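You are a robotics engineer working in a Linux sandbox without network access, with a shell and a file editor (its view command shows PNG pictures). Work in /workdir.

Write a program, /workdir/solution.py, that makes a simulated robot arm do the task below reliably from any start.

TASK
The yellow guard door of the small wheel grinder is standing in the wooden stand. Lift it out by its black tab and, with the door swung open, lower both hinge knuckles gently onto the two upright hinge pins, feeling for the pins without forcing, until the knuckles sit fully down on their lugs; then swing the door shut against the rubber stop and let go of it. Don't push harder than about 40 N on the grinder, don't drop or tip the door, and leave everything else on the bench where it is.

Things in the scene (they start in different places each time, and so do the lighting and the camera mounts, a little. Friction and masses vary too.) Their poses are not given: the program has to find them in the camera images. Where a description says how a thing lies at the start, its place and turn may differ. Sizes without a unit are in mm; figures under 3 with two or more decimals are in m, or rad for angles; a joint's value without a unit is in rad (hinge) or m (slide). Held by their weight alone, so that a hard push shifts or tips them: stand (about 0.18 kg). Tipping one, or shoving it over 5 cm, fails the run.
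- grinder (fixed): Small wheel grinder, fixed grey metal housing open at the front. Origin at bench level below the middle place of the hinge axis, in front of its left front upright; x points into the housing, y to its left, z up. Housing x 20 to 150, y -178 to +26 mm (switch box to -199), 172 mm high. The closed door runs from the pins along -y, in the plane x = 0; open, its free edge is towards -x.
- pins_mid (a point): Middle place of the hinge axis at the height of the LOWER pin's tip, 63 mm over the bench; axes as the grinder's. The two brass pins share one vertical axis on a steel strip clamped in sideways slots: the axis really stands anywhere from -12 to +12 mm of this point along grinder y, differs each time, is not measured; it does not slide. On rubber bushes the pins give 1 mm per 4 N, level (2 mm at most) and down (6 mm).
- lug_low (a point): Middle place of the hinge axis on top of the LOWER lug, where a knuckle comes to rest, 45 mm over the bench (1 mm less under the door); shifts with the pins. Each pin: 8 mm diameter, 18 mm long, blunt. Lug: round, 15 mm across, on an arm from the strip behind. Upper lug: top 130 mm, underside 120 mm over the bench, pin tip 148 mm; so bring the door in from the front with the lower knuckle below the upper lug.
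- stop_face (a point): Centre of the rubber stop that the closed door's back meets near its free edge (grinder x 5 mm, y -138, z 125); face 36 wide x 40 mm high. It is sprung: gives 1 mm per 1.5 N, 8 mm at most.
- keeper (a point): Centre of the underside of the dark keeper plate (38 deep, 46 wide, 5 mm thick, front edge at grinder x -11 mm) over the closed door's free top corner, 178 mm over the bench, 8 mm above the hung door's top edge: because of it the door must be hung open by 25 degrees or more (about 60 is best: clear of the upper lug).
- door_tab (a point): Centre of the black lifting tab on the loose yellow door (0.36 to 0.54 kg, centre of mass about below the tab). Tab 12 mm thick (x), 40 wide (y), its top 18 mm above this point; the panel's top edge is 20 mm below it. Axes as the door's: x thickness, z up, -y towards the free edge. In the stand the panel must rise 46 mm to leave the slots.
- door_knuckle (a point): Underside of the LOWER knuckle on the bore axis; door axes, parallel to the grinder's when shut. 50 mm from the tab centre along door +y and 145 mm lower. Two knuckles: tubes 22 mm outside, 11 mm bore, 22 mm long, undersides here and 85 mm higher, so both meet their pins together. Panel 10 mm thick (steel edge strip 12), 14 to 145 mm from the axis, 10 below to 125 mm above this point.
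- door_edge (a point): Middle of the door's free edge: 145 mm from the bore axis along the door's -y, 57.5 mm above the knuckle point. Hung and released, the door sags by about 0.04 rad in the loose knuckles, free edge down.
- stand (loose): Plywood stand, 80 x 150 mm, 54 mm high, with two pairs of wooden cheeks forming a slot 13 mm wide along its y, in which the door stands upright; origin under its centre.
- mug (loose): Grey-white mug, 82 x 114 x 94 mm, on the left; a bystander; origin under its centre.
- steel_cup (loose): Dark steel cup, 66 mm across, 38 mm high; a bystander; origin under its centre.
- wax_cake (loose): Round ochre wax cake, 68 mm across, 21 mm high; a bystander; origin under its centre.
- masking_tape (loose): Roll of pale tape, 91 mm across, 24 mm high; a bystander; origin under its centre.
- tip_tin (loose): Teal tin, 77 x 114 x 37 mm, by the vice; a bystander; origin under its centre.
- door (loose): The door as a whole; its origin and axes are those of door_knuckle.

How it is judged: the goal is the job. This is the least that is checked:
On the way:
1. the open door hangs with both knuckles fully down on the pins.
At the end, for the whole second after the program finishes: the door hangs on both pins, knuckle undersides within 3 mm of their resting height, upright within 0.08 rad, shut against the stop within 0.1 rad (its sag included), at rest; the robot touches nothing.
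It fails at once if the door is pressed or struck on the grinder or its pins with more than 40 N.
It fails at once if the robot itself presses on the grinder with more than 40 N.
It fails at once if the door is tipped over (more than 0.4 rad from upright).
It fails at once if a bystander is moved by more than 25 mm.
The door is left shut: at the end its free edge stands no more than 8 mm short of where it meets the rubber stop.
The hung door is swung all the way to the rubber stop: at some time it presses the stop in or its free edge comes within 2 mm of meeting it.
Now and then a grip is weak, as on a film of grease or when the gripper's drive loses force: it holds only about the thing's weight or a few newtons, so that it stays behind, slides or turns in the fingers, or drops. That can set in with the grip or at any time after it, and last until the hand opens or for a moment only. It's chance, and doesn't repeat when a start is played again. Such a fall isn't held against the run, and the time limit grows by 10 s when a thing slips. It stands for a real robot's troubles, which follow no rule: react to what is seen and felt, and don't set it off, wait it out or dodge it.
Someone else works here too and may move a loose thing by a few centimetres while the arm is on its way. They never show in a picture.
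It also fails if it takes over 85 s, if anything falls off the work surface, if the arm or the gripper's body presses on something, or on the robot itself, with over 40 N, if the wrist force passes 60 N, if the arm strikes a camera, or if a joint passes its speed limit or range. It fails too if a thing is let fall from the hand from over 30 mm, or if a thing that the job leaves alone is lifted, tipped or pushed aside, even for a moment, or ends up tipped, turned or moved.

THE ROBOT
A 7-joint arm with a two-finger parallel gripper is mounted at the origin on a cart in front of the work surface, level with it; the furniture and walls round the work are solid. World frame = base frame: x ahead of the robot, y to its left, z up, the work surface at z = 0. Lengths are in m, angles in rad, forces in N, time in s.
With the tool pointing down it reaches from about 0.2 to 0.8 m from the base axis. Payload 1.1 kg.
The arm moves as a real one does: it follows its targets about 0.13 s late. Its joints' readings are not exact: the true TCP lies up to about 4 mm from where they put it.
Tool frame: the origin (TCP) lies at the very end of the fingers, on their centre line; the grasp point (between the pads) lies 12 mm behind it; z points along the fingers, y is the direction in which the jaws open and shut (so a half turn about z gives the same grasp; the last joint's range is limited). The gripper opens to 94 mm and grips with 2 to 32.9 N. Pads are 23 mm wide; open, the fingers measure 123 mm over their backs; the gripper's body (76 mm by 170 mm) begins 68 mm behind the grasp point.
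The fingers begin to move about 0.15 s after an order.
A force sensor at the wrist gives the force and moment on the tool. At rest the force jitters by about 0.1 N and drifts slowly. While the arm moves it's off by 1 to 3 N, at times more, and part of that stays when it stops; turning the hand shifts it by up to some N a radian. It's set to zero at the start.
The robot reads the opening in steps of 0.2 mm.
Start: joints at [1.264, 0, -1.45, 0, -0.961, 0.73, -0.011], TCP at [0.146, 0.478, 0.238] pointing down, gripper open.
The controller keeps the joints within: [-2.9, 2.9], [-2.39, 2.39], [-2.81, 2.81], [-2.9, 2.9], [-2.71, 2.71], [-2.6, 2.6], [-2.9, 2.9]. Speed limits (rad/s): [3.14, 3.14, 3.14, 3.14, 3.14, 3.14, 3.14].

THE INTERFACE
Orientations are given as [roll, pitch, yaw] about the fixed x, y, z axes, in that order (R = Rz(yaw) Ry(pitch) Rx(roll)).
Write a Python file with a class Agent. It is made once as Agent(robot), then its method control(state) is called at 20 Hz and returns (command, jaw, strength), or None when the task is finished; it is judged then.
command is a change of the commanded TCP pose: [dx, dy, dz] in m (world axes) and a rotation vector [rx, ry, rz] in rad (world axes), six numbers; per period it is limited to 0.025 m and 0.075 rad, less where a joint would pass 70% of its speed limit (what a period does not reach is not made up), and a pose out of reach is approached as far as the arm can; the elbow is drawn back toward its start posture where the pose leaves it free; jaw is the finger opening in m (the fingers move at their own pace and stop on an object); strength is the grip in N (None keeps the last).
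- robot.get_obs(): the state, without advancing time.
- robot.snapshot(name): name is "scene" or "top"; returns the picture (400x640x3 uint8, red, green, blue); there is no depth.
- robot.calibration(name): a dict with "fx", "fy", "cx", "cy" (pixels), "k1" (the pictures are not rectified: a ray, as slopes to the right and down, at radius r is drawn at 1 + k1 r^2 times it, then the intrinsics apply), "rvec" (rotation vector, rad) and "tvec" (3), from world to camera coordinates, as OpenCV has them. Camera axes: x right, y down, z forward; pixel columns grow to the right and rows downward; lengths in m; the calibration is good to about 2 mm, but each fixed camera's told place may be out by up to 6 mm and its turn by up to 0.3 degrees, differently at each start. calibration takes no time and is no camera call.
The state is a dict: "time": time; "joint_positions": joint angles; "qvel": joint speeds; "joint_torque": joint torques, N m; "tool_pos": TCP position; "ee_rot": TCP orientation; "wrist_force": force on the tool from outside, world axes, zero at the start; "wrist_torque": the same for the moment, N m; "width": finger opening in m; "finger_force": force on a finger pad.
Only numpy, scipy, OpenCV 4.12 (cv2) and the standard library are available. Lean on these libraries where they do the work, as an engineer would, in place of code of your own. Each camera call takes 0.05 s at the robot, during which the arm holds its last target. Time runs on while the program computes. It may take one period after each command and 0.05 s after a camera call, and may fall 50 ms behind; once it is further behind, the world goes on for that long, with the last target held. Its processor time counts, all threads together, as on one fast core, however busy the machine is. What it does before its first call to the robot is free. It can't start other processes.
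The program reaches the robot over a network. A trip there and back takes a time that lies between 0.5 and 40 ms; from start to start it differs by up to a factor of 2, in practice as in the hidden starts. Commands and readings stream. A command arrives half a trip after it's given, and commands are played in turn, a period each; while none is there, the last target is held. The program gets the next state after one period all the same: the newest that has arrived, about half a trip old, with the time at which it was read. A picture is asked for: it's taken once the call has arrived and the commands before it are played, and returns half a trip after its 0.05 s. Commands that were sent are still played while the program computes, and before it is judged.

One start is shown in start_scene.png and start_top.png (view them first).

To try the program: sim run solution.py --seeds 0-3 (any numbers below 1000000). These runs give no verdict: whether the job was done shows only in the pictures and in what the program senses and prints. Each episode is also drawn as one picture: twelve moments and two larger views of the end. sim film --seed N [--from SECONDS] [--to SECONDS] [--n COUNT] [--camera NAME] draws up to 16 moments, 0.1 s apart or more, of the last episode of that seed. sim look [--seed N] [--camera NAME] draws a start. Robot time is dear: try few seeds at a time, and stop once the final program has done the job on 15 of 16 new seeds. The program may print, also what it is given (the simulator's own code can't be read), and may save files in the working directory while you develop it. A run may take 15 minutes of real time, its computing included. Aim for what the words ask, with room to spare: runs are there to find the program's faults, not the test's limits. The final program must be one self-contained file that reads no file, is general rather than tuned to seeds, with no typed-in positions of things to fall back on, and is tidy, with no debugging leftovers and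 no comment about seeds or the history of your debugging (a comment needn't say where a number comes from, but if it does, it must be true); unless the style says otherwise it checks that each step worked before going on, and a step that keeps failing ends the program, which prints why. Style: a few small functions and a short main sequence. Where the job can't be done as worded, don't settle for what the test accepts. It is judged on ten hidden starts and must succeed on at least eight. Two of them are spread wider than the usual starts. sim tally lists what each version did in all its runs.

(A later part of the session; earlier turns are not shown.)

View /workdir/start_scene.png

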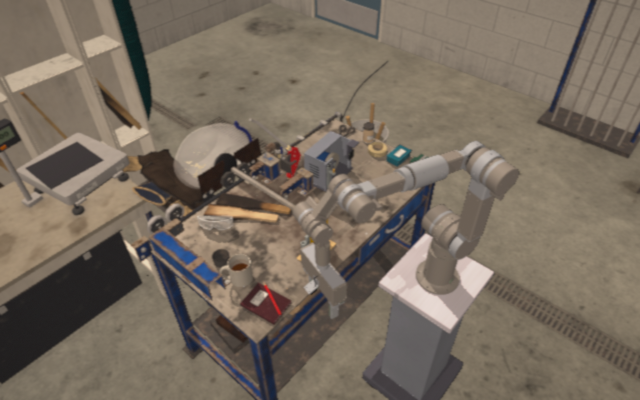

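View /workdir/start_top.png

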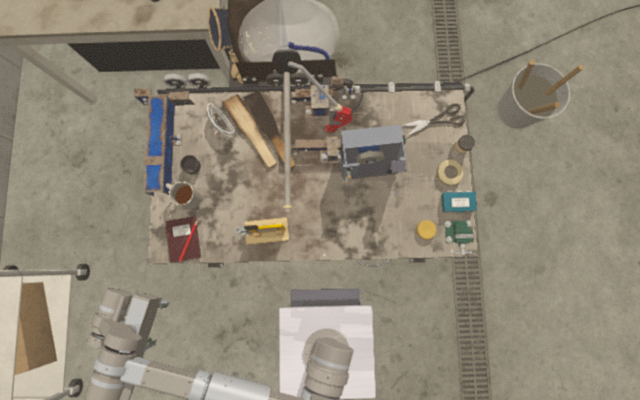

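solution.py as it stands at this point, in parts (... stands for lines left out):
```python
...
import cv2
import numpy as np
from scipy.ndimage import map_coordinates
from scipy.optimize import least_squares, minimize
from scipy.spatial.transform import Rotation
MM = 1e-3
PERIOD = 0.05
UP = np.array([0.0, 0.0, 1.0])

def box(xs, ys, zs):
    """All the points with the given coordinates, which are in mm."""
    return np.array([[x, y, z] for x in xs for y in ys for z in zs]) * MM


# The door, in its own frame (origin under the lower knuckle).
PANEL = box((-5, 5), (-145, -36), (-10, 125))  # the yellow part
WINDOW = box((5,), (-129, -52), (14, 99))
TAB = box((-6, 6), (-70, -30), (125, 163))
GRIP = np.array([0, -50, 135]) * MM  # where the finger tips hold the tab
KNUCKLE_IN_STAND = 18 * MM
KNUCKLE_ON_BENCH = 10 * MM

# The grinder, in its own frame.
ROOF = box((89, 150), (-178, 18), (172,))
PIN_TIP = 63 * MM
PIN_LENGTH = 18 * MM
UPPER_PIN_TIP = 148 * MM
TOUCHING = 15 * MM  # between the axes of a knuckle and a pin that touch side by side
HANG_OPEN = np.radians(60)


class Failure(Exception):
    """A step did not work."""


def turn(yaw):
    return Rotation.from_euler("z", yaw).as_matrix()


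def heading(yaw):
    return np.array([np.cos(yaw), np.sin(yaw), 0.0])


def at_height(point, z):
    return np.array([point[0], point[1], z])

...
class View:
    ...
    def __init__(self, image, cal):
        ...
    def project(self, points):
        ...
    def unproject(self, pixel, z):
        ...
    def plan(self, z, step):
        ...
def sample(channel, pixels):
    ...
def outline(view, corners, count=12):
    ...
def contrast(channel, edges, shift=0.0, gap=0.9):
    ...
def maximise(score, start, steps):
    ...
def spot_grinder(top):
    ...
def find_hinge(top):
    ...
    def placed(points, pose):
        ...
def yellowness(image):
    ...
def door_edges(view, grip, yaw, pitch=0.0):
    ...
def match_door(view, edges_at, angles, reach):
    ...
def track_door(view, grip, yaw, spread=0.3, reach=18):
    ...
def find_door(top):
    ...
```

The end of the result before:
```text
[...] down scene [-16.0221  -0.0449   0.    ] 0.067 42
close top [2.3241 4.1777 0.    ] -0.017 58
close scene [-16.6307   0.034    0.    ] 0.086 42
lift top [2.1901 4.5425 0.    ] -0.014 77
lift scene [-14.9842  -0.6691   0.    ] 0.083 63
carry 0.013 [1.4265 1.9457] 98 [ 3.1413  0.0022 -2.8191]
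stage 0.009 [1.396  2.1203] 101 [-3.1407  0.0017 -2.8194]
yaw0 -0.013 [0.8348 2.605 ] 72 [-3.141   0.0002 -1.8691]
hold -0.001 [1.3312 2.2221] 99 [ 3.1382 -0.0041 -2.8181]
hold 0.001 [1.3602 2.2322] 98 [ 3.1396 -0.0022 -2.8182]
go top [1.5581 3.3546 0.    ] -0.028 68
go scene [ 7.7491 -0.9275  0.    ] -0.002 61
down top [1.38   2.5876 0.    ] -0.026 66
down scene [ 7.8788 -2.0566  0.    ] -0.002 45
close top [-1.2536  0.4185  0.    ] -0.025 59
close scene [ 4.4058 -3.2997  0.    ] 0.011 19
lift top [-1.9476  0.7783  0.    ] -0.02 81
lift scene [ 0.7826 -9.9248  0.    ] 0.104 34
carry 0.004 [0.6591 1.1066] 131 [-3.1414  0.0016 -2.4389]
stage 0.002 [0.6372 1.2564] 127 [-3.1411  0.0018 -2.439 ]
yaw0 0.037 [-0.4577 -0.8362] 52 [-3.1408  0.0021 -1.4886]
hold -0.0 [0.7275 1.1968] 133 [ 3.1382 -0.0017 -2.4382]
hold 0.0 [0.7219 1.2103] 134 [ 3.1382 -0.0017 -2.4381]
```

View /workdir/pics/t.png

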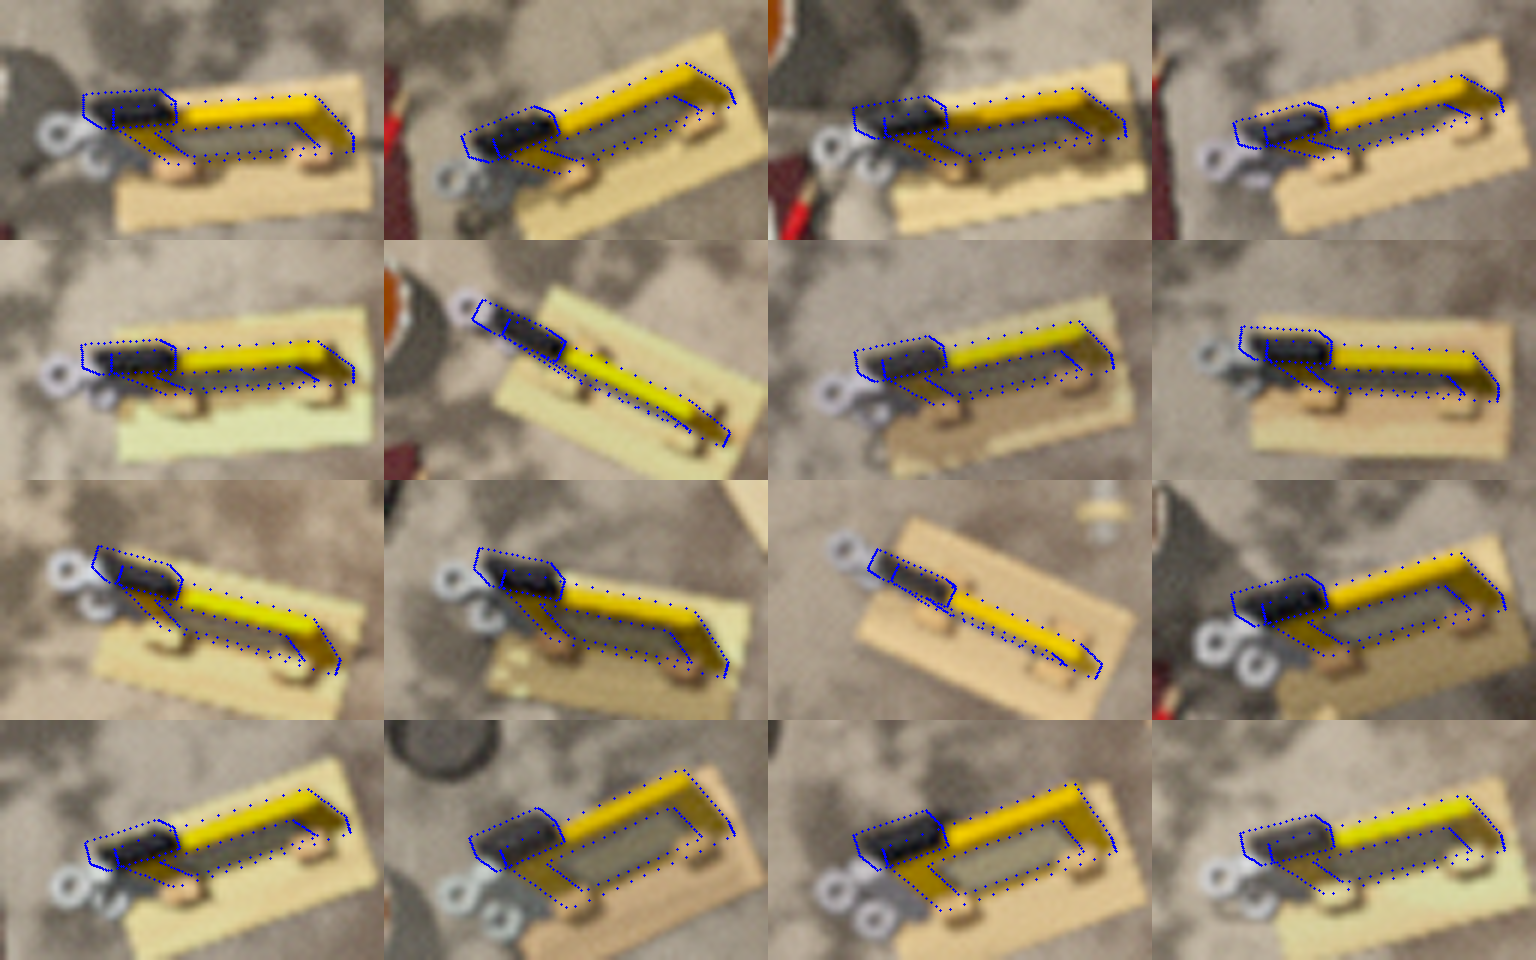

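```bash
cd /workdir; sed -i 's/(-145, -36), (-10, 125))  #/(-144, -35), (-10, 125))  #/; s/(-129, -52), (14, 99)/(-128, -51), (14, 99)/' solution.py; cat >> solution.py <<'E'


def door_pitch(arm):
    """How far the carried door has turned in the fingers, as the scene camera sees it."""
    scene = arm.look("scene")
    pitch, _, _ = match_door(scene, lambda a: door_edges(scene, arm.tcp, arm.yaw, a), np.arange(-0.3, 0.31, 0.1), 9)
    return pitch


def door_opening(top, hinge, shut):
    """The angle by which the hung door stands open."""
    yellow, angles = yellowness(top.image), np.arange(-0.1, 1.3, 0.005)
    seat = at_height(hinge, PIN_TIP - PIN_LENGTH)
    scores = [contrast(yellow, door_edges(top, hand_at(seat, shut - a), shut - a, SAG)) for a in angles]
    if max(scores) < 10:
        raise Failure("the door is not to be seen on its hinge")
    return angles[np.argmax(scores)]


# ---------------------------------------------------------------- moving
# Motions are generators that yield one command per period. The hand always points down; its yaw is
# given as that of the door it holds or is about to hold.

class Arm:
    def __init__(self, robot, state):
        self.robot, self.state = robot, state
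        self.target, self.yaw = self.tcp, state["ee_rot"][2] + np.pi / 2
        self.jaw, self.carrying = JAW_OPEN, False

    @property
    def tcp(self):
        return np.array(self.state["tool_pos"])

    @property
    def knuckle(self):
        """The held door's bore axis, taken midway between the knuckles, at the lower one's height."""
        door = Rotation.from_euler("xyz", self.state["ee_rot"]) * Rotation.from_euler("XZ", [np.pi, np.pi / 2])
        return self.tcp + door.apply(50 * MM * UP - GRIP) - 50 * MM * UP

    @property
    def wrench(self):
        return np.append(self.state["wrist_force"], self.state["wrist_torque"])

    def look(self, camera):
        return View(self.robot.snapshot(camera), self.robot.calibration(camera))

    def step(self, target, yaw=None):
        yaw = self.yaw if yaw is None else yaw
        command = np.append(target - self.target, (yaw - self.yaw) * UP)
        self.target, self.yaw = target, yaw
        yield command
        if self.carrying and self.state["width"] < TAB_THICKNESS / 2:
            raise Failure("the door slipped out of the fingers")

    def rest(self, seconds):
        """Hold still; returns the wrench at the end."""
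        readings = []
        for _ in range(round(seconds / PERIOD)):
            yield from self.step(self.target)
            readings.append(self.wrench)
        return np.mean(readings[-3:], axis=0)

    def move(self, target, yaw=None, speed=0.3, limit=15.0):
        """A smooth straight move that is given up if the force changes by more than `limit`."""
        start, start_yaw, force = self.target, self.yaw, self.wrench[:3]
        spin = 0.0 if yaw is None else yaw - start_yaw
        for share in ease(max(np.linalg.norm(target - start) / speed, abs(spin) / 1.2)):
            yield from self.step(start + share * (target - start), start_yaw + share * spin)
            if np.linalg.norm(self.wrench[:3] - force) > limit:
                way = (target - start) / np.linalg.norm(target - start)
                yield from self.step(self.tcp - 3 * MM * way)
                raise Failure("ran into something")

    def set_jaw(self, width, speed):
        for self.jaw in np.linspace(self.jaw, width, 2 + int(abs(width - self.jaw) / speed / PERIOD))[1:]:
            yield from self.step(self.target)


def ease(seconds):
    """Shares of a smooth move whose peak speed would cover it in the given time."""
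    count = max(7, int(np.pi / 2 * seconds / PERIOD))
    return (1 - np.cos(np.pi * np.arange(1, count + 1) / count)) / 2


def hand_at(knuckle, yaw):
    return knuckle + turn(yaw) @ GRIP


def place(arm, knuckle, **options):
    yield from arm.move(hand_at(knuckle, arm.yaw), **options)


# ---------------------------------------------------------------- the steps

def reach_tab(arm, grip, yaw):
    """Bring the open fingers round the tab, following the door if it is moved meanwhile."""
    for _ in range(4):
        yield from arm.move(at_height(grip, HOVER), yaw)
        yield from arm.rest(0.2)
        for height in (HOVER, grip[2]):
            if height != HOVER:
                yield from arm.move(grip, speed=0.12, limit=6)
                yield from arm.rest(0.2)
            seen, seen_yaw, score = track_door(arm.look("top"), grip, yaw)
            print("look", (seen - grip).round(4), round(seen_yaw - yaw, 3), round(score))
            if score > 25 and (np.linalg.norm(seen - grip) > 5 * MM or abs(seen_yaw - yaw) > 0.1):
                break
        else:
            return
        yield from arm.move(at_height(arm.target, HOVER))
        grip, yaw = seen, seen_yaw
    raise Failure("the door does not stay put")


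def close_on_tab(arm):
    """Close slowly, moving the hand over to the tab if one finger meets it first."""
    free = yield from arm.rest(0.15)
    yield from arm.set_jaw(36 * MM, 0.15)
    yield from arm.set_jaw(8 * MM, 0.025)
    arm.jaw = 0.0
    yield from arm.rest(0.4)
    if abs(arm.state["width"] - TAB_THICKNESS) > 2 * MM:
        raise Failure("the fingers missed the tab")
    arm.carrying = True
    return free


def lift(arm, free):
    """Raise the door a little and check that its weight has come along."""
    yield from arm.move(arm.target + 15 * MM * UP, speed=0.05)
    weight = (free - (yield from arm.rest(0.4)))[2]
    print("weight", weight)
    if not 2.7 < weight < 6.5:
        raise Failure("the door did not come up freely")


def pick(arm, top):
    grip, yaw, score = find_door(top)
    if score < 25:
        raise Failure("no upright door is to be seen")
    yield from reach_tab(arm, grip, yaw)
    yield from lift(arm, (yield from close_on_tab(arm)))
    yield from arm.move(at_height(arm.target, CARRY + GRIP[2]), speed=0.15)


def touch(arm, pin, bearing, gap):
    """Creep at the pin along a bearing. Returns where the knuckle met it and the way it was pushed."""
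    yield from place(arm, pin - (TOUCHING + gap) * heading(bearing), speed=0.06, limit=6)
    free = yield from arm.rest(0.3)
    for _ in range(int((2 * gap + 4 * MM) / (CREEP * PERIOD))):
        yield from arm.step(arm.target + CREEP * PERIOD * heading(bearing))
        push = np.cross(UP, (arm.wrench - free)[3:]) / WRIST_TO_KNUCKLES
        if np.linalg.norm(push) > 0.8:
            contact = arm.knuckle + push / PIN_STIFFNESS
            print("touch", contact.round(4), push.round(2), arm.state["time"])
            yield from arm.step(arm.target - 3 * MM * heading(bearing))
            yield from place(arm, at_height(contact, pin[2]) - 6 * MM * heading(bearing))
            return contact, push / np.linalg.norm(push)
    raise Failure("no pin was felt")


def feel_pins(arm, hinge, shut):
    """Locate the pins by touching them with the knuckles' sides from the front, left and right."""
    height = PIN_TIP - PIN_LENGTH / 2
    contact, push = yield from touch(arm, at_height(hinge, height), shut, 16 * MM)
    contacts, pin = [contact], at_height(contact - TOUCHING * push, height)
    for side in (0.9, -0.9):
        yield from place(arm, pin - (TOUCHING + 8 * MM) * heading(shut), speed=0.06, limit=6)
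        contact, _ = yield from touch(arm, pin, shut + side, 7 * MM)
        contacts.append(contact)
        fit = least_squares(lambda xy: np.linalg.norm(np.array(contacts)[:, :2] - xy, axis=1) - TOUCHING, pin[:2], gtol=None)
        print("fit", ((fit.x - pin[:2]) / MM).round(2), (fit.fun / MM).round(2), ((fit.x - hinge[:2]) / MM).round(2))
        pin = at_height(fit.x, height)
    if np.abs(fit.fun).max() > 0.8 * MM:
        raise Failure("the touches do not fit a pin")
    return pin


def lower(arm, pin):
    """Lower the knuckles over `pin` until they bear on something; returns the height reached."""
    free = yield from arm.rest(0.3)
    while arm.knuckle[2] > pin[2] - PIN_LENGTH:
        force, entered = (arm.wrench - free)[:3], arm.knuckle[2] < pin[2]
        if force[2] > (5.0 if entered else 2.5):
            print("lowered", ((arm.knuckle - pin) / MM).round(2), force.round(2), arm.state["time"])
            return arm.knuckle[2]
        if np.linalg.norm(force[:2]) > 1.2:
            pin = pin + at_height(force, 0) * 0.03 * MM
        yield from arm.step(arm.target + at_height(0.1 * (pin - arm.knuckle), -CREEP * PERIOD))
    raise Failure("the knuckles passed the pins")


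def hang(arm, pin):
    """Seat the knuckles on the pins, trying round the felt place if they land on the tips."""
    yield from arm.move(arm.target + 22 * MM * UP, speed=0.06, limit=6)
    height = pin[2] + 22 * MM
    for offset in [0 * UP] + [1.8 * MM * heading(arm.yaw + k * np.pi / 2) for k in (1, 3, 0, 2)]:
        yield from place(arm, at_height(pin + offset, height), speed=0.06, limit=6)
        reached = yield from lower(arm, pin + offset)
        if reached < pin[2]:
            return
        height = reached + 6 * MM
        yield from arm.step(arm.target + 3 * MM * UP)
    raise Failure("the knuckles do not go over the pins")


def regrip(arm, hinge, shut, pitch):
    """Stand the door on the bench between barely open fingers, so that it levels, and grip it anew."""
    spot = hinge + turn(shut) @ [-45 * MM, 30 * MM, 0]
    yield from place(arm, at_height(spot, arm.knuckle[2]), speed=0.1)
    free = yield from arm.rest(0.2)
    while (arm.wrench - free)[2] < 2.5:
        if arm.knuckle[2] < 0:
            raise Failure("the door is not resting on the bench")
        yield from arm.step(arm.target - 20 * MM * PERIOD * UP)
    yield from arm.step(at_height(arm.target, arm.tcp[2]))
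    arm.carrying, arm.jaw = False, TAB_THICKNESS
    yield from arm.set_jaw(22 * MM, 0.02)
    levelled = arm.target + turn(arm.yaw)[:, 1] * pitch * (GRIP[2] + KNUCKLE_ON_BENCH)
    yield from arm.move(at_height(levelled, KNUCKLE_ON_BENCH + GRIP[2]), speed=0.05)
    yield from lift(arm, (yield from close_on_tab(arm)))


def swing_shut(arm, axis, shut):
    """With the tab loose between the fingers, swing the door about `axis` until the stop is felt."""
    def swing(yaw):
        yield from arm.step(at_height(hand_at(axis, yaw), arm.target[2]), yaw)

    start, near = arm.yaw, max(arm.yaw, shut - 0.1)
    free = yield from arm.rest(0.2)
    for share in ease((near - start) / 0.7):
        yield from swing(start + share * (near - start))
        if np.linalg.norm((arm.wrench - free)[:2]) > 12:
            raise Failure("the door does not swing freely")
    free = yield from arm.rest(0.3)
    while np.linalg.norm((arm.wrench - free)[3:5]) < 0.45:
        if arm.yaw > shut + 0.2:
            raise Failure("the stop was not felt")
        yield from swing(arm.yaw + 0.08 * PERIOD)
    print("stop", arm.yaw - shut, (arm.wrench - free).round(2), arm.state["time"])
    yield from arm.rest(0.2)
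    yield from arm.set_jaw(JAW_LOOSE + 8 * MM, 0.005)  # slowly, or the sprung stop flicks the door open
    yield from arm.set_jaw(40 * MM, 0.1)


def stand_clear(arm, hinge):
    """Move the hand up and aside, out of the top camera's view of the door."""
    yield from arm.move(at_height(arm.target, HOVER + 30 * MM), speed=0.15)
    yield from arm.move(at_height(hinge + [-0.12, 0.22, 0], arm.target[2]))
    yield from arm.rest(0.2)


def job(arm):
    top = arm.look("top")
    hinge, shut = find_hinge(top)
    yield from pick(arm, top)
    front = hinge - 70 * MM * heading(shut)
    yield from arm.move(hand_at(front + CARRY * UP, shut - HANG_OPEN), shut - HANG_OPEN)
    yield from place(arm, hinge - 40 * MM * heading(shut) + 54 * MM * UP, speed=0.12)
    yield from arm.rest(0.2)
    print("pitch", door_pitch(arm))
    pin = yield from feel_pins(arm, hinge, shut)
    yield from hang(arm, pin)
    axis = arm.knuckle
    arm.carrying, arm.jaw = False, TAB_THICKNESS
    yield from arm.set_jaw(JAW_LOOSE, 0.02)
    yield from arm.rest(0.3)
    yield from arm.move(arm.target + 7 * MM * UP)
    yield from swing_shut(arm, axis, shut)
    yield from stand_clear(arm, hinge)
    print("opening", door_opening(arm.look("top"), hinge, shut))


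class Agent:
    def __init__(self, robot):
        cv2.setNumThreads(1)
        self.arm = Arm(robot, robot.get_obs())
        self.commands = job(self.arm)

    def control(self, state):
        self.arm.state = state
        try:
            return next(self.commands), self.arm.jaw, GRIP_FORCE
        except StopIteration:
            return None
        except Failure as failure:
            print("Gave up:", failure)
            return None
E
python3 - <<'E'
s=open('solution.py').read()
s=s.replace('''HANG_OPEN = np.radians(60)
''','''HANG_OPEN = np.radians(60)
PIN_STIFFNESS = 4 / MM

# The arm.
JAW_OPEN = 94 * MM
JAW_LOOSE = 16 * MM  # guides the tab without holding it
GRIP_FORCE = 32.9
HOVER = 0.225  # height of the finger tips when clear of the tab
CARRY = 0.100  # height of the lower knuckle on the way to the grinder
CREEP = 8 * MM  # per second, when a contact is expected
WRIST_TO_KNUCKLES = 0.23  # lever of a sideways push on the knuckles about the force sensor
''').replace('''KNUCKLE_ON_BENCH = 10 * MM
''','''KNUCKLE_ON_BENCH = 10 * MM
TAB_THICKNESS = 12 * MM
SAG = 0.04
''')
open('solution.py','w').write(s)
E
cat > dev/wrap.txt <<'E'

import pickle as _pk
_A=Agent
_look=Arm.look
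_P=[]
def _l(s,c):
    v=_look(s,c); _P.append((s.state,c,v.image.astype(np.uint8),s.robot.calibration(c))); return v
Arm.look=_l
class Agent(_A):
    log=[]
    def control(s,st):
        r=_A.control(s,st)
        g=s.commands; names=[]
        while g is not None and getattr(g,'gi_frame',None): names.append(g.gi_code.co_name); g=g.gi_yieldfrom
        s.log.append(('/'.join(names[1:-1]),st,s.arm.target.copy(),s.arm.yaw,s.arm.jaw))
        if r is None:
            fn='/workdir/data/r%d.pkl'%int(abs(s.arm.robot.calibration('top')['tvec'][0])*1e6)
            _pk.dump((s.log,_P),open(fn,'wb')); print(fn)
        return r
E
cat > dev/run.sh <<'E'
cd /workdir; cat solution.py dev/wrap.txt > dev/logged.py; sim run dev/logged.py --seeds $1
E
cat > dev/show.py <<'E'
import sys,pickle,numpy as np
np.set_printoptions(suppress=True,precision=3,linewidth=220)
log,_=pickle.load(open(f'/workdir/data/r{sys.argv[1]}.pkl','rb')); a,b,k=float(sys.argv[2]),float(sys.argv[3]),int(sys.argv[4])
for i,(tag,st,p,y,j) in enumerate(log):
    if a<=st['time']<=b and i%k==0: print(tag[-22:],round(st['time'],2),(st['tool_pos']*1e3).round(1),((p-st['tool_pos'])*1e3).round(1),round(y,3),st['wrist_force'].round(1),st['wrist_torque'].round(2),round(st['width']*1e3,1),round(st['finger_force'],1))
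E
sh dev/run.sh 0,5,10 || sh dev/run.sh 0-1
```

```text
seed 0: ran (36.7 s, 0.83 s of it while the program computed)
  peaks (forces smoothed over 0.04 s; joint_speed as a share of its limit): {'wrist_N': 5.77, 'joint_speed': 0.26}
  printed:
    look [-0.0006 -0.0013  0.    ] 0.004 65
    look [-0.0007 -0.0006  0.    ] 0.013 67
    weight 4.960161817437699
    pitch 0.002587346222363824
    touch [ 0.5454 -0.111   0.0545] [-1.01  0.39  0.  ] 14.5833
    touch [ 0.5472 -0.1267  0.0548] [-0.75 -0.74  0.  ] 17.0833
    fit [-0.42 -0.97] [0. 0.] [ 1.19 -3.29]
    touch [ 0.5521 -0.1038  0.0547] [-0.33  1.28  0.  ] 19.8333
    fit [-0.03  0.1 ] [-0.07  0.04  0.06] [ 1.16 -3.19]
    lowered [ 0.82 -0.2  -8.27] [-0.79 -0.13  6.09] 25.7833
    stop 0.024000000000000132 [-1.44  2.18  1.44  0.34  0.32 -0.03] 30.8333
    opening -0.004999999999999921
    /workdir/data/r19843.pkl
seed 5: ran (37.04 s, 0.43 s of it while the program computed)
  peaks (forces smoothed over 0.04 s; joint_speed as a share of its limit): {'wrist_N': 6.51, 'joint_speed': 0.24}
  printed:
    look [ 0.0007 -0.0007  0.    ] -0.019 50
    look [ 0.0006 -0.0002  0.    ] -0.013 51
    weight 4.326644094692644
    pitch 0.005931408259020228
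    touch [ 0.5549 -0.0694  0.0546] [-0.98  0.32  0.  ] 14.6583
    touch [ 0.5587 -0.0849  0.0547] [-0.95 -1.21  0.  ] 17.3083
    fit [-0.02 -0.05] [0. 0.] [ 7.6  -3.35]
    touch [ 0.5611 -0.0612  0.0548] [-0.37  1.1   0.  ] 20.1083
    fit [-0.04  0.1 ] [-0.07  0.05  0.07] [ 7.56 -3.25]
    lowered [ 0.48 -0.05 -8.31] [-1.61 -0.23  6.34] 26.0583
    stop 0.02400000000000016 [-1.66  1.66  0.83  0.32  0.33 -0.03] 31.1083
    opening -0.019999999999999934
    /workdir/data/r16133.pkl
seed 10: ran (36.96 s, 1.09 s of it while the program computed)
  peaks (forces smoothed over 0.04 s; joint_speed as a share of its limit): {'wrist_N': 5.99, 'joint_speed': 0.23}
  printed:
    look [ 0.0002 -0.0017  0.    ] -0.014 42
    look [-0.0006 -0.0006  0.    ] 0.004 35
    weight 4.4979108645132655
    pitch 0.006202309283718102
    touch [ 0.5668 -0.1235  0.0546] [-0.91  0.27  0.  ] 14.6833
    touch [ 0.5692 -0.1395  0.0548] [-0.58 -0.71  0.  ] 17.1333
    fit [-0.67 -1.84] [0. 0.] [ 5.9  -4.33]
    touch [ 0.5731 -0.1164  0.0547] [-0.37  1.45  0.  ] 19.9333
    fit [-0.02  0.06] [-0.04  0.03  0.04] [ 5.88 -4.26]
    lowered [ 0.53 -0.11 -8.67] [-1.18 -0.24  5.78] 25.9333
    stop 0.024000000000000077 [-1.59  2.14  1.19  0.35  0.35 -0.04] 30.9833
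    opening -0.009999999999999926
    /workdir/data/r2723.pkl
seed 0 drawn, picture: /workdir/pics/film_21_0.png
seed 5 drawn, picture: /workdir/pics/film_21_5.png
seed 10 drawn, picture: /workdir/pics/film_21_10.png
3 run
```

View /workdir/pics/film_21_5.png

```bash
cd /workdir; python3 dev/show.py 16133 3 8.5 3;echo;  python3 dev/show.py 16133 20 34 3
```

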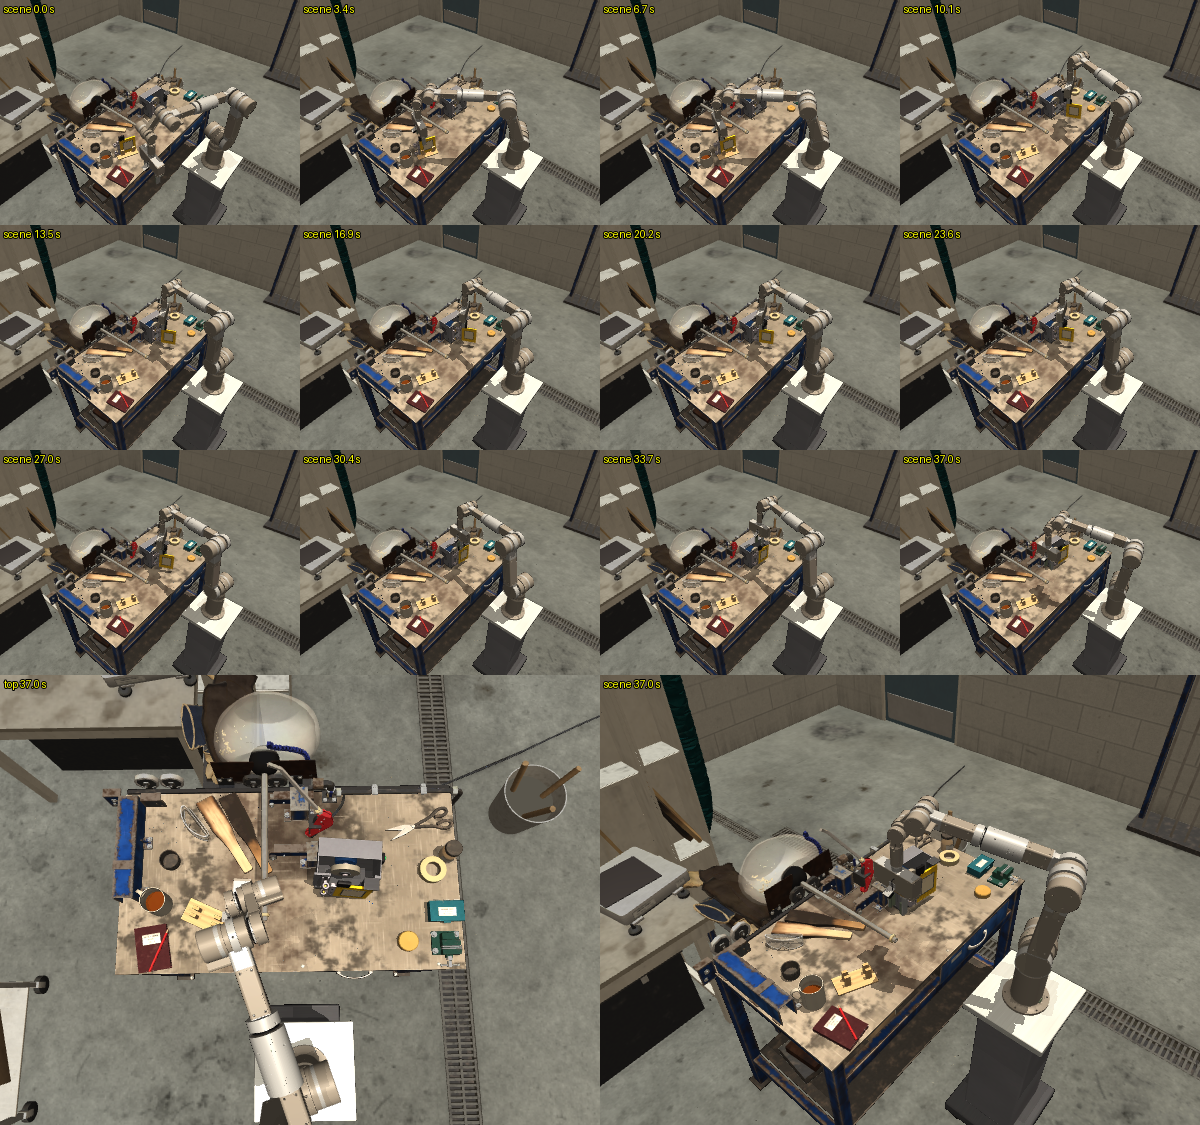

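```text
pick/reach_tab/move 3.11 [514.5 351.5 201.4] [ -1.   -1.  -24.8] -0.435 [-0.  -0.3  0.3] [-0.01  0.   -0.01] 94.0 0.0
pick/reach_tab/move 3.26 [513.8 350.9 181.6] [ -0.3  -0.4 -20.1] -0.435 [-0.6  0.   0.8] [-0.    0.01  0.  ] 94.0 0.0
pick/reach_tab/move 3.41 [513.5 350.7 165.1] [  0.   -0.3 -11.5] -0.435 [-0.4 -0.1 -0.4] [-0.   -0.   -0.01] 94.0 0.0
pick/reach_tab/rest 3.56 [513.3 350.7 155.5] [ 0.1 -0.2 -2.5] -0.435 [ 0.3 -0.4 -0.3] [-0.02 -0.   -0.01] 94.0 0.0
pick/close_on_tab/rest 3.71 [513.7 350.9 153.9] [-0.2 -0.4 -0.9] -0.435 [ 0.3 -0.2  0.1] [-0.02 -0.01 -0.02] 94.0 0.0
k/close_on_tab/set_jaw 3.99 [513.8 351.  153.9] [-0.3 -0.5 -0.9] -0.435 [ 0.  -0.3  0.1] [-0.03 -0.01 -0.01] 94.0 0.0
k/close_on_tab/set_jaw 4.14 [513.8 351.  153.9] [-0.4 -0.5 -0.9] -0.435 [ 0.1 -0.4 -0.1] [-0.03 -0.   -0.01] 94.0 0.0
k/close_on_tab/set_jaw 4.29 [513.9 351.  153.9] [-0.4 -0.5 -0.9] -0.435 [ 0.1 -0.4  0. ] [-0.03 -0.   -0.02] 78.2 0.0
k/close_on_tab/set_jaw 4.44 [513.9 351.  153.9] [-0.4 -0.5 -0.9] -0.435 [ 0.1 -0.4  0.1] [-0.03 -0.01 -0.01] 56.8 0.0
k/close_on_tab/set_jaw 4.59 [513.9 351.1 153.9] [-0.5 -0.6 -0.9] -0.435 [ 0.3 -0.4  0.1] [-0.03 -0.01 -0.02] 37.4 0.0
k/close_on_tab/set_jaw 4.74 [514.  351.1 153.9] [-0.5 -0.6 -0.9] -0.435 [ 0.3 -0.3  0.1] [-0.03 -0.01 -0.02] 32.0 0.0
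k/close_on_tab/set_jaw 4.89 [514.  351.1 153.9] [-0.5 -0.6 -0.9] -0.435 [ 0.1 -0.4 -0.1] [-0.02 -0.01 -0.02] 28.3 0.0
k/close_on_tab/set_jaw 5.04 [514.  351.1 153.9] [-0.5 -0.6 -0.9] -0.435 [ 0.3 -0.3  0.1] [-0.03 -0.01 -0.01] 24.6 0.0
k/close_on_tab/set_jaw 5.19 [514.1 351.1 153.9] [-0.6 -0.6 -0.9] -0.435 [ 0.  -0.2  0.2] [-0.02 -0.   -0.02] 20.9 0.0
k/close_on_tab/set_jaw 5.34 [514.1 351.1 153.9] [-0.6 -0.6 -0.9] -0.435 [ 0.3 -0.2  0.1] [-0.02 -0.04 -0.02] 17.2 0.1
k/close_on_tab/set_jaw 5.49 [513.6 350.9 153.8] [-0.2 -0.4 -0.8] -0.435 [ 0.3 -0.3 -0.1] [-0.01 -0.02 -0.02] 13.5 0.0
pick/close_on_tab/rest 5.64 [514.1 351.1 153.8] [-0.6 -0.6 -0.8] -0.435 [ 0.8 -1.7 -0.1] [-0.24 -0.25 -0.02] 12.1 32.2
pick/close_on_tab/rest 5.79 [514.1 351.1 153.8] [-0.6 -0.6 -0.8] -0.435 [ 1.2 -1.5 -0.2] [-0.21 -0.26 -0.03] 12.1 32.2
pick/lift/move 5.94 [514.  351.  153.8] [-0.5 -0.5 -0.3] -0.435 [ 1.4 -1.1  0.1] [-0.14 -0.36 -0.01] 12.1 32.2
pick/lift/move 6.09 [514.  351.  153.8] [-0.5 -0.5  5.4] -0.435 [ 1.7 -0.9  0.1] [-0.11 -0.4  -0.01] 12.1 32.2
pick/lift/move 6.24 [511.4 349.4 154. ] [ 2.   1.1 12.2] -0.435 [ 0.4  0.3 -4.9] [ 0.05 -0.11  0.01] 12.1 32.2
pick/lift/rest 6.39 [510.9 349.  159.4] [2.6 1.5 8.6] -0.435 [ 0.   0.2 -4.4] [ 0.05 -0.02  0.  ] 11.8 32.3
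pick/lift/rest 6.54 [512.7 350.2 163.6] [0.8 0.3 4.4] -0.435 [ 0.7  0.  -4.2] [ 0.02 -0.05 -0.  ] 11.8 32.3
pick/lift/rest 6.69 [512.7 350.2 165. ] [0.8 0.3 3. ] -0.435 [ 0.3 -0.2 -4.2] [-0.02 -0.02 -0.02] 11.8 32.3
pick/move 6.84 [513.2 350.5 167.3] [ 0.3 -0.1  4. ] -0.435 [ 0.3 -0.4 -4.6] [ 0.02  0.02 -0.01] 11.8 32.3
pick/move 6.99 [513.1 350.5 170.3] [ 0.4 -0.  16.7] -0.435 [ 0.2  0.4 -5.4] [ 0.06  0.03 -0.  ] 11.8 32.3
pick/move 7.14 [513.1 350.5 183.6] [ 0.4 -0.  25.4] -0.435 [-0.4 -0.2 -5.2] [ 0.03  0.05 -0.02] 11.8 32.3
pick/move 7.29 [513.8 350.9 205.6] [-0.3 -0.5 22.1] -0.435 [ 0.4 -0.7 -4.3] [-0.09 -0.05 -0.  ] 11.8 32.5
pick/move 7.44 [514.3 351.3 225.9] [-0.8 -0.8  9.1] -0.435 [ 0.2 -0.4 -3.4] [-0.01 -0.02 -0.01] 11.8 32.5
move 7.59 [514.2 351.3 235.5] [-1.4 -5.3 -0.5] -0.442 [ 0.4 -0.3 -3.9] [ 0.   -0.02 -0.01] 11.8 32.5
move 7.74 [513.5 349.5 238.5] [ -2.8 -17.1  -3.5] -0.464 [ 0.4  0.7 -4.1] [ 0.09 -0.07 -0.01] 11.8 32.5
move 7.89 [511.9 337.8 238.9] [ -4.6 -27.2  -3.9] -0.499 [ 0.9  0.5 -4.2] [ 0.08 -0.04  0.01] 11.8 32.5
move 8.04 [508.2 316.4 237. ] [ -5.3 -35.1  -2. ] -0.546 [ 0.8  1.1 -4.6] [ 0.05 -0.02 -0.  ] 11.8 32.5
move 8.19 [504.  288.7 237.1] [ -6.6 -42.9  -2.1] -0.603 [ 0.8  0.4 -4.6] [ 0.06 -0.02  0.  ] 11.8 32.5
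move 8.34 [498.7 254.7 237.4] [ -7.5 -49.2  -2.4] -0.668 [ 0.4  0.8 -4.3] [ 0.04 -0.03  0.  ] 11.8 32.5
move 8.49 [492.7 215.6 237.5] [ -8.2 -53.4  -2.5] -0.738 [ 0.5  0.5 -4.6] [ 0.04 -0.03  0.  ] 11.8 32.5

feel_pins/touch 20.11 [515.9 -82.5 189.8] [-1.   1.  -0.8] -1.136 [ 0.   0.4 -4.1] [0.24 0.04 0.05] 11.8 32.6
_pins/touch/place/move 20.26 [516.  -82.9 189.7] [-2.1  3.  -0.7] -1.136 [-0.1  0.8 -4.3] [0.28 0.08 0.06] 11.8 32.7
_pins/touch/place/move 20.41 [516.  -82.9 189.7] [-3.4  5.5 -0.7] -1.136 [ 0.1  1.4 -5. ] [0.4  0.1  0.08] 11.8 32.7
hang/move 20.56 [515.3 -81.4 190. ] [-2.9  4.2  0.7] -1.136 [ 0.8 -0.3 -3.9] [-0.02 -0.08  0.01] 11.8 32.7
hang/move 20.71 [514.1 -78.8 191.2] [-1.6  1.6  7.3] -1.136 [ 0.4 -0.7 -4.5] [-0.02 -0.05 -0.  ] 11.8 32.7
hang/move 20.86 [510.3 -77.  193.4] [ 2.2 -0.2 13.8] -1.136 [ 0.  -0.  -4.7] [0.01 0.07 0.01] 11.8 32.7
hang/move 21.01 [511.6 -76.7 203.8] [ 0.9 -0.5  7.2] -1.136 [ 0.9 -0.5 -3.8] [-0.03 -0.08 -0.  ] 11.8 32.7
hang/place/move 21.16 [512.7 -76.8 210.9] [ 1.7 -3.4  0.1] -1.136 [ 0.8 -0.4 -3.7] [-0.03 -0.05  0.  ] 11.8 32.7
hang/place/move 21.31 [513.7 -77.  213.8] [  5.2 -10.4  -2.8] -1.136 [ 0.8  0.  -4.2] [-0.   -0.    0.01] 11.8 32.7
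hang/place/move 21.46 [517.1 -80.9 215.2] [  5.8 -12.7  -4.2] -1.136 [ 0.5  0.1 -4.2] [0.02 0.01 0.01] 11.8 32.7
hang/lower/rest 21.61 [521.9 -89.5 212.9] [ 1.8 -5.5 -1.9] -1.136 [ 0.3 -0.7 -4. ] [-0.05 -0.07  0.  ] 11.8 32.7
hang/lower/rest 21.76 [523.5 -93.7 211.9] [ 0.3 -1.3 -0.9] -1.136 [ 0.6 -0.3 -4.4] [-0.01 -0.04  0.01] 11.8 32.7
hang/lower 21.91 [523.6 -94.4 211.9] [ 0.1 -0.7 -1.3] -1.136 [ 0.5 -0.  -4.4] [ 0.01 -0.03  0.01] 11.8 32.7
hang/lower 22.06 [523.8 -94.5 211.9] [-0.1 -0.7 -2.5] -1.136 [ 0.5 -0.  -4.4] [ 0.   -0.04  0.01] 11.8 32.7
hang/lower 22.21 [524.1 -94.8 212. ] [-0.4 -0.6 -3.8] -1.136 [ 0.7  0.  -4.5] [ 0.   -0.02  0.02] 11.8 32.7
hang/lower 22.36 [524.8 -95.  211.5] [-1.4 -0.3 -4.5] -1.136 [ 0.6  0.1 -4.3] [-0.   -0.05  0.01] 11.8 32.7
hang/lower 22.51 [525.7 -95.3 210.8] [-2.9  0.  -5. ] -1.136 [ 0.6 -0.5 -4.1] [-0.02 -0.08 -0.  ] 11.8 32.7
hang/lower 22.66 [524.1 -95.  207.4] [-1.6 -0.2 -2.8] -1.136 [ 0.5  0.  -4.3] [ 0.01 -0.03  0.01] 11.8 32.7
hang/lower 22.81 [522.9 -94.8 204.8] [-0.3 -0.4 -1.4] -1.136 [ 0.6  0.1 -4.2] [-0.01 -0.03  0.01] 11.8 32.7
hang/lower 22.96 [522.6 -94.7 203.6] [ 0.4 -0.6 -1.4] -1.136 [ 0.4 -0.1 -4.4] [-0.01 -0.04  0.01] 11.8 32.7
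hang/lower 23.11 [523.2 -94.9 203. ] [ 0.1 -0.5 -2. ] -1.136 [ 0.7 -0.3 -4.6] [-0.01 -0.04  0.01] 11.8 32.7
hang/lower 23.26 [523.5 -94.9 202.5] [-0.1 -0.5 -2.7] -1.136 [ 0.3 -0.2 -4.3] [-0.02 -0.03  0.  ] 11.8 32.7
hang/lower 23.41 [523.6 -95.  201.7] [-0.2 -0.4 -3.1] -1.136 [ 0.5 -0.3 -4.2] [-0.01 -0.04 -0.  ] 11.8 32.7
hang/lower 23.56 [523.7 -95.  200.7] [-0.3 -0.4 -3.3] -1.136 [ 0.2 -0.2 -4.3] [-0.01 -0.03 -0.  ] 11.8 32.7
hang/lower 23.71 [523.7 -94.9 199.6] [-0.3 -0.5 -3.4] -1.136 [ 0.1 -0.2 -4. ] [-0.02 -0.01 -0.02] 11.8 32.7
hang/lower 23.86 [523.5 -95.  197.6] [-0.2 -0.5 -2.6] -1.136 [ 0.3 -0.4 -4.4] [-0.04 -0.02 -0.01] 11.8 32.7
hang/lower 24.01 [523.5 -94.9 196. ] [-0.1 -0.5 -2.2] -1.136 [ 0.2 -0.4 -4.2] [-0.02 -0.03 -0.01] 11.8 32.7
hang/lower 24.16 [523.6 -95.  194.9] [-0.1 -0.5 -2.3] -1.136 [ 0.2 -0.7 -4.3] [-0.03 -0.02 -0.01] 11.8 32.7
hang/lower 24.31 [523.6 -95.  193.6] [-0.1 -0.5 -2.2] -1.136 [ 0.5 -0.4 -4.3] [-0.03 -0.03 -0.01] 11.8 32.7
hang/lower 24.46 [523.7 -95.  192.5] [-0.2 -0.5 -2.3] -1.136 [ 0.4 -0.1 -4.4] [-0.01 -0.01  0.  ] 11.8 32.7
hang/lower 24.61 [523.7 -95.  191.3] [-0.2 -0.5 -2.3] -1.136 [ 0.5 -0.2 -4.6] [-0.01 -0.01 -0.  ] 11.8 32.7
hang/lower 24.76 [523.7 -95.  190. ] [-0.2 -0.5 -2.2] -1.136 [ 0.4 -0.3 -4.5] [-0.02 -0.03 -0.  ] 11.8 32.7
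hang/lower 24.91 [523.7 -95.  188.9] [-0.2 -0.5 -2.3] -1.136 [ 0.7 -0.3 -4.6] [-0.01 -0.03  0.  ] 11.8 32.7
hang/lower 25.06 [523.7 -95.  187.7] [-0.2 -0.4 -2.3] -1.136 [ 0.6 -0.1 -4.6] [-0.01 -0.04  0.01] 11.8 32.7
hang/lower 25.21 [523.7 -95.  186.4] [-0.2 -0.5 -2.2] -1.136 [ 0.8 -0.5 -4.3] [-0.02 -0.04  0.  ] 11.8 32.7
hang/lower 25.36 [523.7 -95.  185.2] [-0.1 -0.5 -2.2] -1.136 [ 0.7 -0.1 -4.3] [-0.01 -0.03 -0.  ] 11.8 32.7
hang/lower 25.51 [523.7 -95.  184.1] [-0.2 -0.5 -2.3] -1.136 [ 0.6 -0.2 -4.2] [-0.01 -0.03 -0.  ] 11.8 32.7
hang/lower 25.66 [523.8 -95.  182.9] [-0.2 -0.5 -2.3] -1.136 [ 0.6 -0.1 -4.1] [-0.02 -0.03  0.  ] 11.8 32.7
hang/lower 25.81 [523.7 -95.  181.7] [-0.2 -0.5 -2.3] -1.136 [ 0.3 -0.4 -4.2] [-0.02 -0.03 -0.  ] 11.8 32.7
hang/lower 25.96 [523.8 -95.  180.7] [-0.2 -0.5 -2.5] -1.136 [-0.3 -0.4 -1. ] [0.01 0.06 0.01] 11.8 32.7
set_jaw 26.11 [524.2 -95.1 180.6] [-0.7 -0.4 -2.8] -1.136 [-1.5 -0.4  4. ] [0.11 0.22 0.03] 11.8 32.7
set_jaw 26.26 [524.8 -95.2 180.1] [-1.3 -0.3 -2.3] -1.136 [ 0.7  0.3 -0.2] [ 0.03 -0.04  0.  ] 12.3 0.0
rest 26.41 [524.4 -95.1 179.2] [-0.8 -0.4 -1.4] -1.136 [ 0.7 -0.1  0. ] [-0.02 -0.03  0.  ] 14.8 0.0
rest 26.56 [524.3 -95.1 178.6] [-0.7 -0.4 -0.8] -1.136 [ 0.7 -0.1  0. ] [-0.   -0.03  0.01] 16.0 0.0
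move 26.71 [524.3 -95.1 178.4] [-0.7 -0.4  2.2] -1.136 [ 0.5 -0.1  0.2] [-0.   -0.03  0.01] 16.0 0.0
move 26.86 [524.  -95.  178.3] [-0.4 -0.5  6.1] -1.136 [ 1. -0. -0.] [ 0.   -0.05  0.02] 16.0 0.0
swing_shut/rest 27.01 [522.2 -94.7 179.3] [ 1.3 -0.8  5.5] -1.136 [ 0.6  0.1 -0.3] [-0.   -0.02  0.01] 16.0 0.0
swing_shut/swing 27.16 [523.  -94.9 182.1] [ 1.2 -0.2  2.7] -1.135 [ 0.7 -0.4  0.1] [-0.01 -0.04  0.  ] 16.0 0.0
swing_shut/swing 27.31 [523.7 -95.  183.5] [ 1.  -1.   1.3] -1.115 [ 0.5 -0.1 -0. ] [-0.01 -0.01 -0.01] 16.0 0.0
swing_shut/swing 27.46 [524.5 -95.1 185. ] [ 1.1 -2.7 -0.2] -1.073 [ 0.9  0.2 -0.2] [ 0.02 -0.03  0.  ] 16.0 0.0
swing_shut/swing 27.61 [525.2 -97.  186.8] [ 2.  -3.6 -2. ] -1.01 [ 0.4 -0.  -0.6] [ 0.06  0.   -0.  ] 16.0 0.2
swing_shut/swing 27.76 [526.2 -99.4 188.5] [ 3.3 -4.5 -3.7] -0.93 [ 0.6 -0.1  0.2] [ 0.01 -0.01 -0.  ] 16.0 0.0
swing_shut/swing 27.91 [ 527.3 -102.4  188.4] [ 5.2 -5.1 -3.6] -0.836 [0.5 0.2 0. ] [ 0.   -0.01 -0.01] 16.0 0.0
swing_shut/swing 28.06 [ 530.  -106.   188.4] [ 6.1 -5.2 -3.6] -0.733 [-0.5  0.1  0.6] [ 0.    0.03 -0.  ] 16.0 0.1
swing_shut/swing 28.21 [ 533.4 -109.6  188.4] [ 6.8 -4.9 -3.6] -0.627 [0.3 0.3 0.4] [-0.    0.03 -0.01] 16.0 0.1
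swing_shut/swing 28.36 [ 537.4 -113.   188.4] [ 7.2 -4.3 -3.6] -0.523 [0.3 0.1 0.5] [-0.01  0.03  0.  ] 16.0 0.1
swing_shut/swing 28.51 [ 541.7 -116.   188.4] [ 7.2 -3.6 -3.6] -0.426 [-0.2 -0.2  0.1] [-0.03  0.04 -0.02] 16.0 0.1
swing_shut/swing 28.66 [ 546.1 -118.4  188.4] [ 6.8 -2.8 -3.6] -0.341 [-0.3 -0.1 -0.3] [-0.02  0.03 -0.01] 16.0 0.1
swing_shut/swing 28.81 [ 550.2 -120.1  188.4] [ 6.  -2.1 -3.6] -0.272 [-0.5 -0.3  0.3] [-0.02  0.02 -0.02] 16.0 0.1
swing_shut/swing 28.96 [ 553.6 -121.3  188.4] [ 4.9 -1.5 -3.6] -0.222 [-0.1 -0.2 -0.1] [ 0.01  0.02 -0.01] 16.0 0.1
swing_shut/swing 29.11 [ 556.2 -122.   188.4] [ 3.7 -1.1 -3.6] -0.195 [-0.1 -0.1 -0.3] [ 0.02  0.01 -0.01] 16.0 0.1
swing_shut/rest 29.26 [ 558.8 -122.6  187.7] [ 1.4 -0.5 -2.9] -0.189 [0.  0.  0.2] [-0. -0. -0.] 16.0 0.0
swing_shut/rest 29.41 [ 559.7 -122.8  186.4] [ 0.5 -0.3 -1.6] -0.189 [-0.2 -0.2  0.1] [-0.01  0.04 -0.01] 16.0 0.1
swing_shut/swing 29.56 [ 560.  -122.8  185.9] [ 0.4 -0.3 -1.1] -0.185 [-0.3 -0.2  0.3] [-0.02  0.04 -0.01] 16.0 0.1
swing_shut/swing 29.71 [ 560.3 -122.9  185.7] [ 0.7 -0.3 -0.9] -0.173 [-0.5 -0.2  0.4] [ 0.    0.05 -0.01] 16.0 0.1
swing_shut/swing 29.86 [ 560.8 -123.   185.6] [ 0.8 -0.3 -0.8] -0.161 [-0.6 -0.3  0.4] [ 0.01  0.06 -0.01] 16.0 0.1
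swing_shut/swing 30.01 [ 561.4 -123.2  185.6] [ 0.7 -0.3 -0.8] -0.149 [-0.1 -0.2  0.5] [ 0.02  0.03 -0.01] 16.0 0.1
swing_shut/swing 30.16 [ 562.1 -123.3  185.6] [ 0.7 -0.2 -0.8] -0.137 [-0.  -0.   0.1] [ 0.04  0.03 -0.01] 16.0 0.1
swing_shut/swing 30.31 [ 562.6 -123.5  185.6] [ 0.7 -0.2 -0.8] -0.125 [-0.1  0.3  0.1] [ 0.05  0.03 -0.  ] 16.0 0.1
swing_shut/swing 30.46 [ 563.2 -123.6  185.6] [ 0.7 -0.1 -0.8] -0.113 [ 0.1  0.4 -0. ] [ 0.05  0.02 -0.01] 16.0 0.1
swing_shut/swing 30.61 [ 563.8 -123.7  185.6] [ 0.7 -0.  -0.8] -0.101 [0.1 0.2 0.2] [ 0.04  0.02 -0.  ] 16.0 0.1
swing_shut/swing 30.76 [ 564.4 -123.8  185.6] [ 0.7  0.  -0.8] -0.089 [-0.1  0.4 -0.1] [0.05 0.05 0.  ] 16.0 0.1
swing_shut/swing 30.91 [ 564.8 -123.9  185.6] [ 1.   0.1 -0.8] -0.077 [-0.5  0.6  0.2] [ 0.15  0.13 -0.02] 16.0 0.4
swing_shut/swing 31.06 [ 565.  -123.9  185.5] [ 1.3  0.  -0.7] -0.065 [-1.4  1.4  0.7] [ 0.26  0.28 -0.03] 16.0 0.8
swing_shut/rest 31.21 [ 565.1 -123.9  185.5] [ 1.2  0.  -0.7] -0.065 [-2.9  2.1  1.6] [ 0.4   0.54 -0.04] 16.0 1.5
swing_shut/set_jaw 31.36 [ 565.2 -124.   185.5] [ 1.1  0.1 -0.7] -0.065 [-3.2  2.4  1.8] [ 0.46  0.63 -0.06] 16.0 1.7
swing_shut/set_jaw 31.51 [ 565.4 -124.   185.5] [ 0.9  0.1 -0.7] -0.065 [-4.1  2.7  1.9] [ 0.52  0.77 -0.06] 16.2 2.1
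swing_shut/set_jaw 31.66 [ 565.7 -124.   185.5] [ 0.6  0.1 -0.7] -0.065 [-3.7  2.8  1.6] [ 0.57  0.7  -0.06] 17.0 1.9
swing_shut/set_jaw 31.81 [ 566.  -124.1  185.5] [ 0.3  0.2 -0.7] -0.065 [-3.1  2.8  1.2] [ 0.53  0.58 -0.05] 17.5 1.6
swing_shut/set_jaw 31.96 [ 566.2 -124.2  185.5] [ 0.1  0.3 -0.7] -0.065 [-2.5  2.   0.9] [ 0.45  0.47 -0.06] 18.2 1.3
swing_shut/set_jaw 32.11 [ 566.6 -124.   185.5] [-0.3  0.1 -0.7] -0.065 [-2.9 -0.1  1.1] [ 0.02  0.53 -0.04] 18.9 1.4
swing_shut/set_jaw 32.26 [ 566.9 -124.   185.6] [-0.6  0.1 -0.8] -0.065 [-2.  -0.3  1. ] [-0.02  0.41 -0.03] 19.7 1.1
swing_shut/set_jaw 32.41 [ 567.2 -124.   185.6] [-0.9  0.1 -0.8] -0.065 [-1.9 -0.3  0.4] [-0.01  0.35 -0.03] 20.4 0.9
swing_shut/set_jaw 32.56 [ 567.5 -124.   185.6] [-1.2  0.1 -0.8] -0.065 [-1.6 -0.1  0.1] [ 0.01  0.29 -0.03] 21.2 0.8
swing_shut/set_jaw 32.71 [ 567.7 -123.9  185.6] [-1.4  0.  -0.8] -0.065 [-0.9 -0.2 -0. ] [ 0.02  0.16 -0.02] 21.9 0.4
swing_shut/set_jaw 32.86 [ 568.1 -124.   186. ] [-1.7  0.1 -1.2] -0.065 [-0.7 -0.5 -0.9] [ 0.    0.14 -0.02] 22.6 0.4
swing_shut/set_jaw 33.01 [ 568.4 -124.1  186.2] [-2.   0.2 -1.4] -0.065 [-0.5 -0.  -0.6] [ 0.03  0.11 -0.02] 23.4 0.3
stand_clear/move 33.16 [ 568.8 -124.2  186.2] [-2.5  0.3 -0.6] -0.065 [ 0.3 -0.3 -0.1] [-0.03 -0.02 -0.02] 26.1 0.0
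stand_clear/move 33.31 [ 569.3 -124.3  186.8] [-3.   0.4 11.2] -0.065 [ 0.2 -0.2 -0.3] [-0.02  0.01 -0.02] 37.1 0.0
stand_clear/move 33.46 [ 569.4 -124.3  194.6] [-3.1  0.4 25.3] -0.065 [-0.3 -0.7 -0.3] [-0.03  0.01 -0.02] 39.9 0.0
stand_clear/move 33.61 [ 567.7 -123.9  212. ] [-1.4  0.  29.8] -0.065 [ 0.5 -0.3 -0.3] [-0.03 -0.01 -0.02] 40.1 0.0
stand_clear/move 33.76 [ 567.8 -123.9  236.7] [-1.5  0.1 17.4] -0.065 [ 0.6 -0.7  0.3] [-0.02 -0.03 -0.02] 40.1 0.0
stand_clear/move 33.91 [ 567.6 -123.9  252.8] [-2.6  2.8  2.2] -0.065 [-0.1 -0.5  0.6] [-0.01 -0.   -0.01] 40.1 0.0
```

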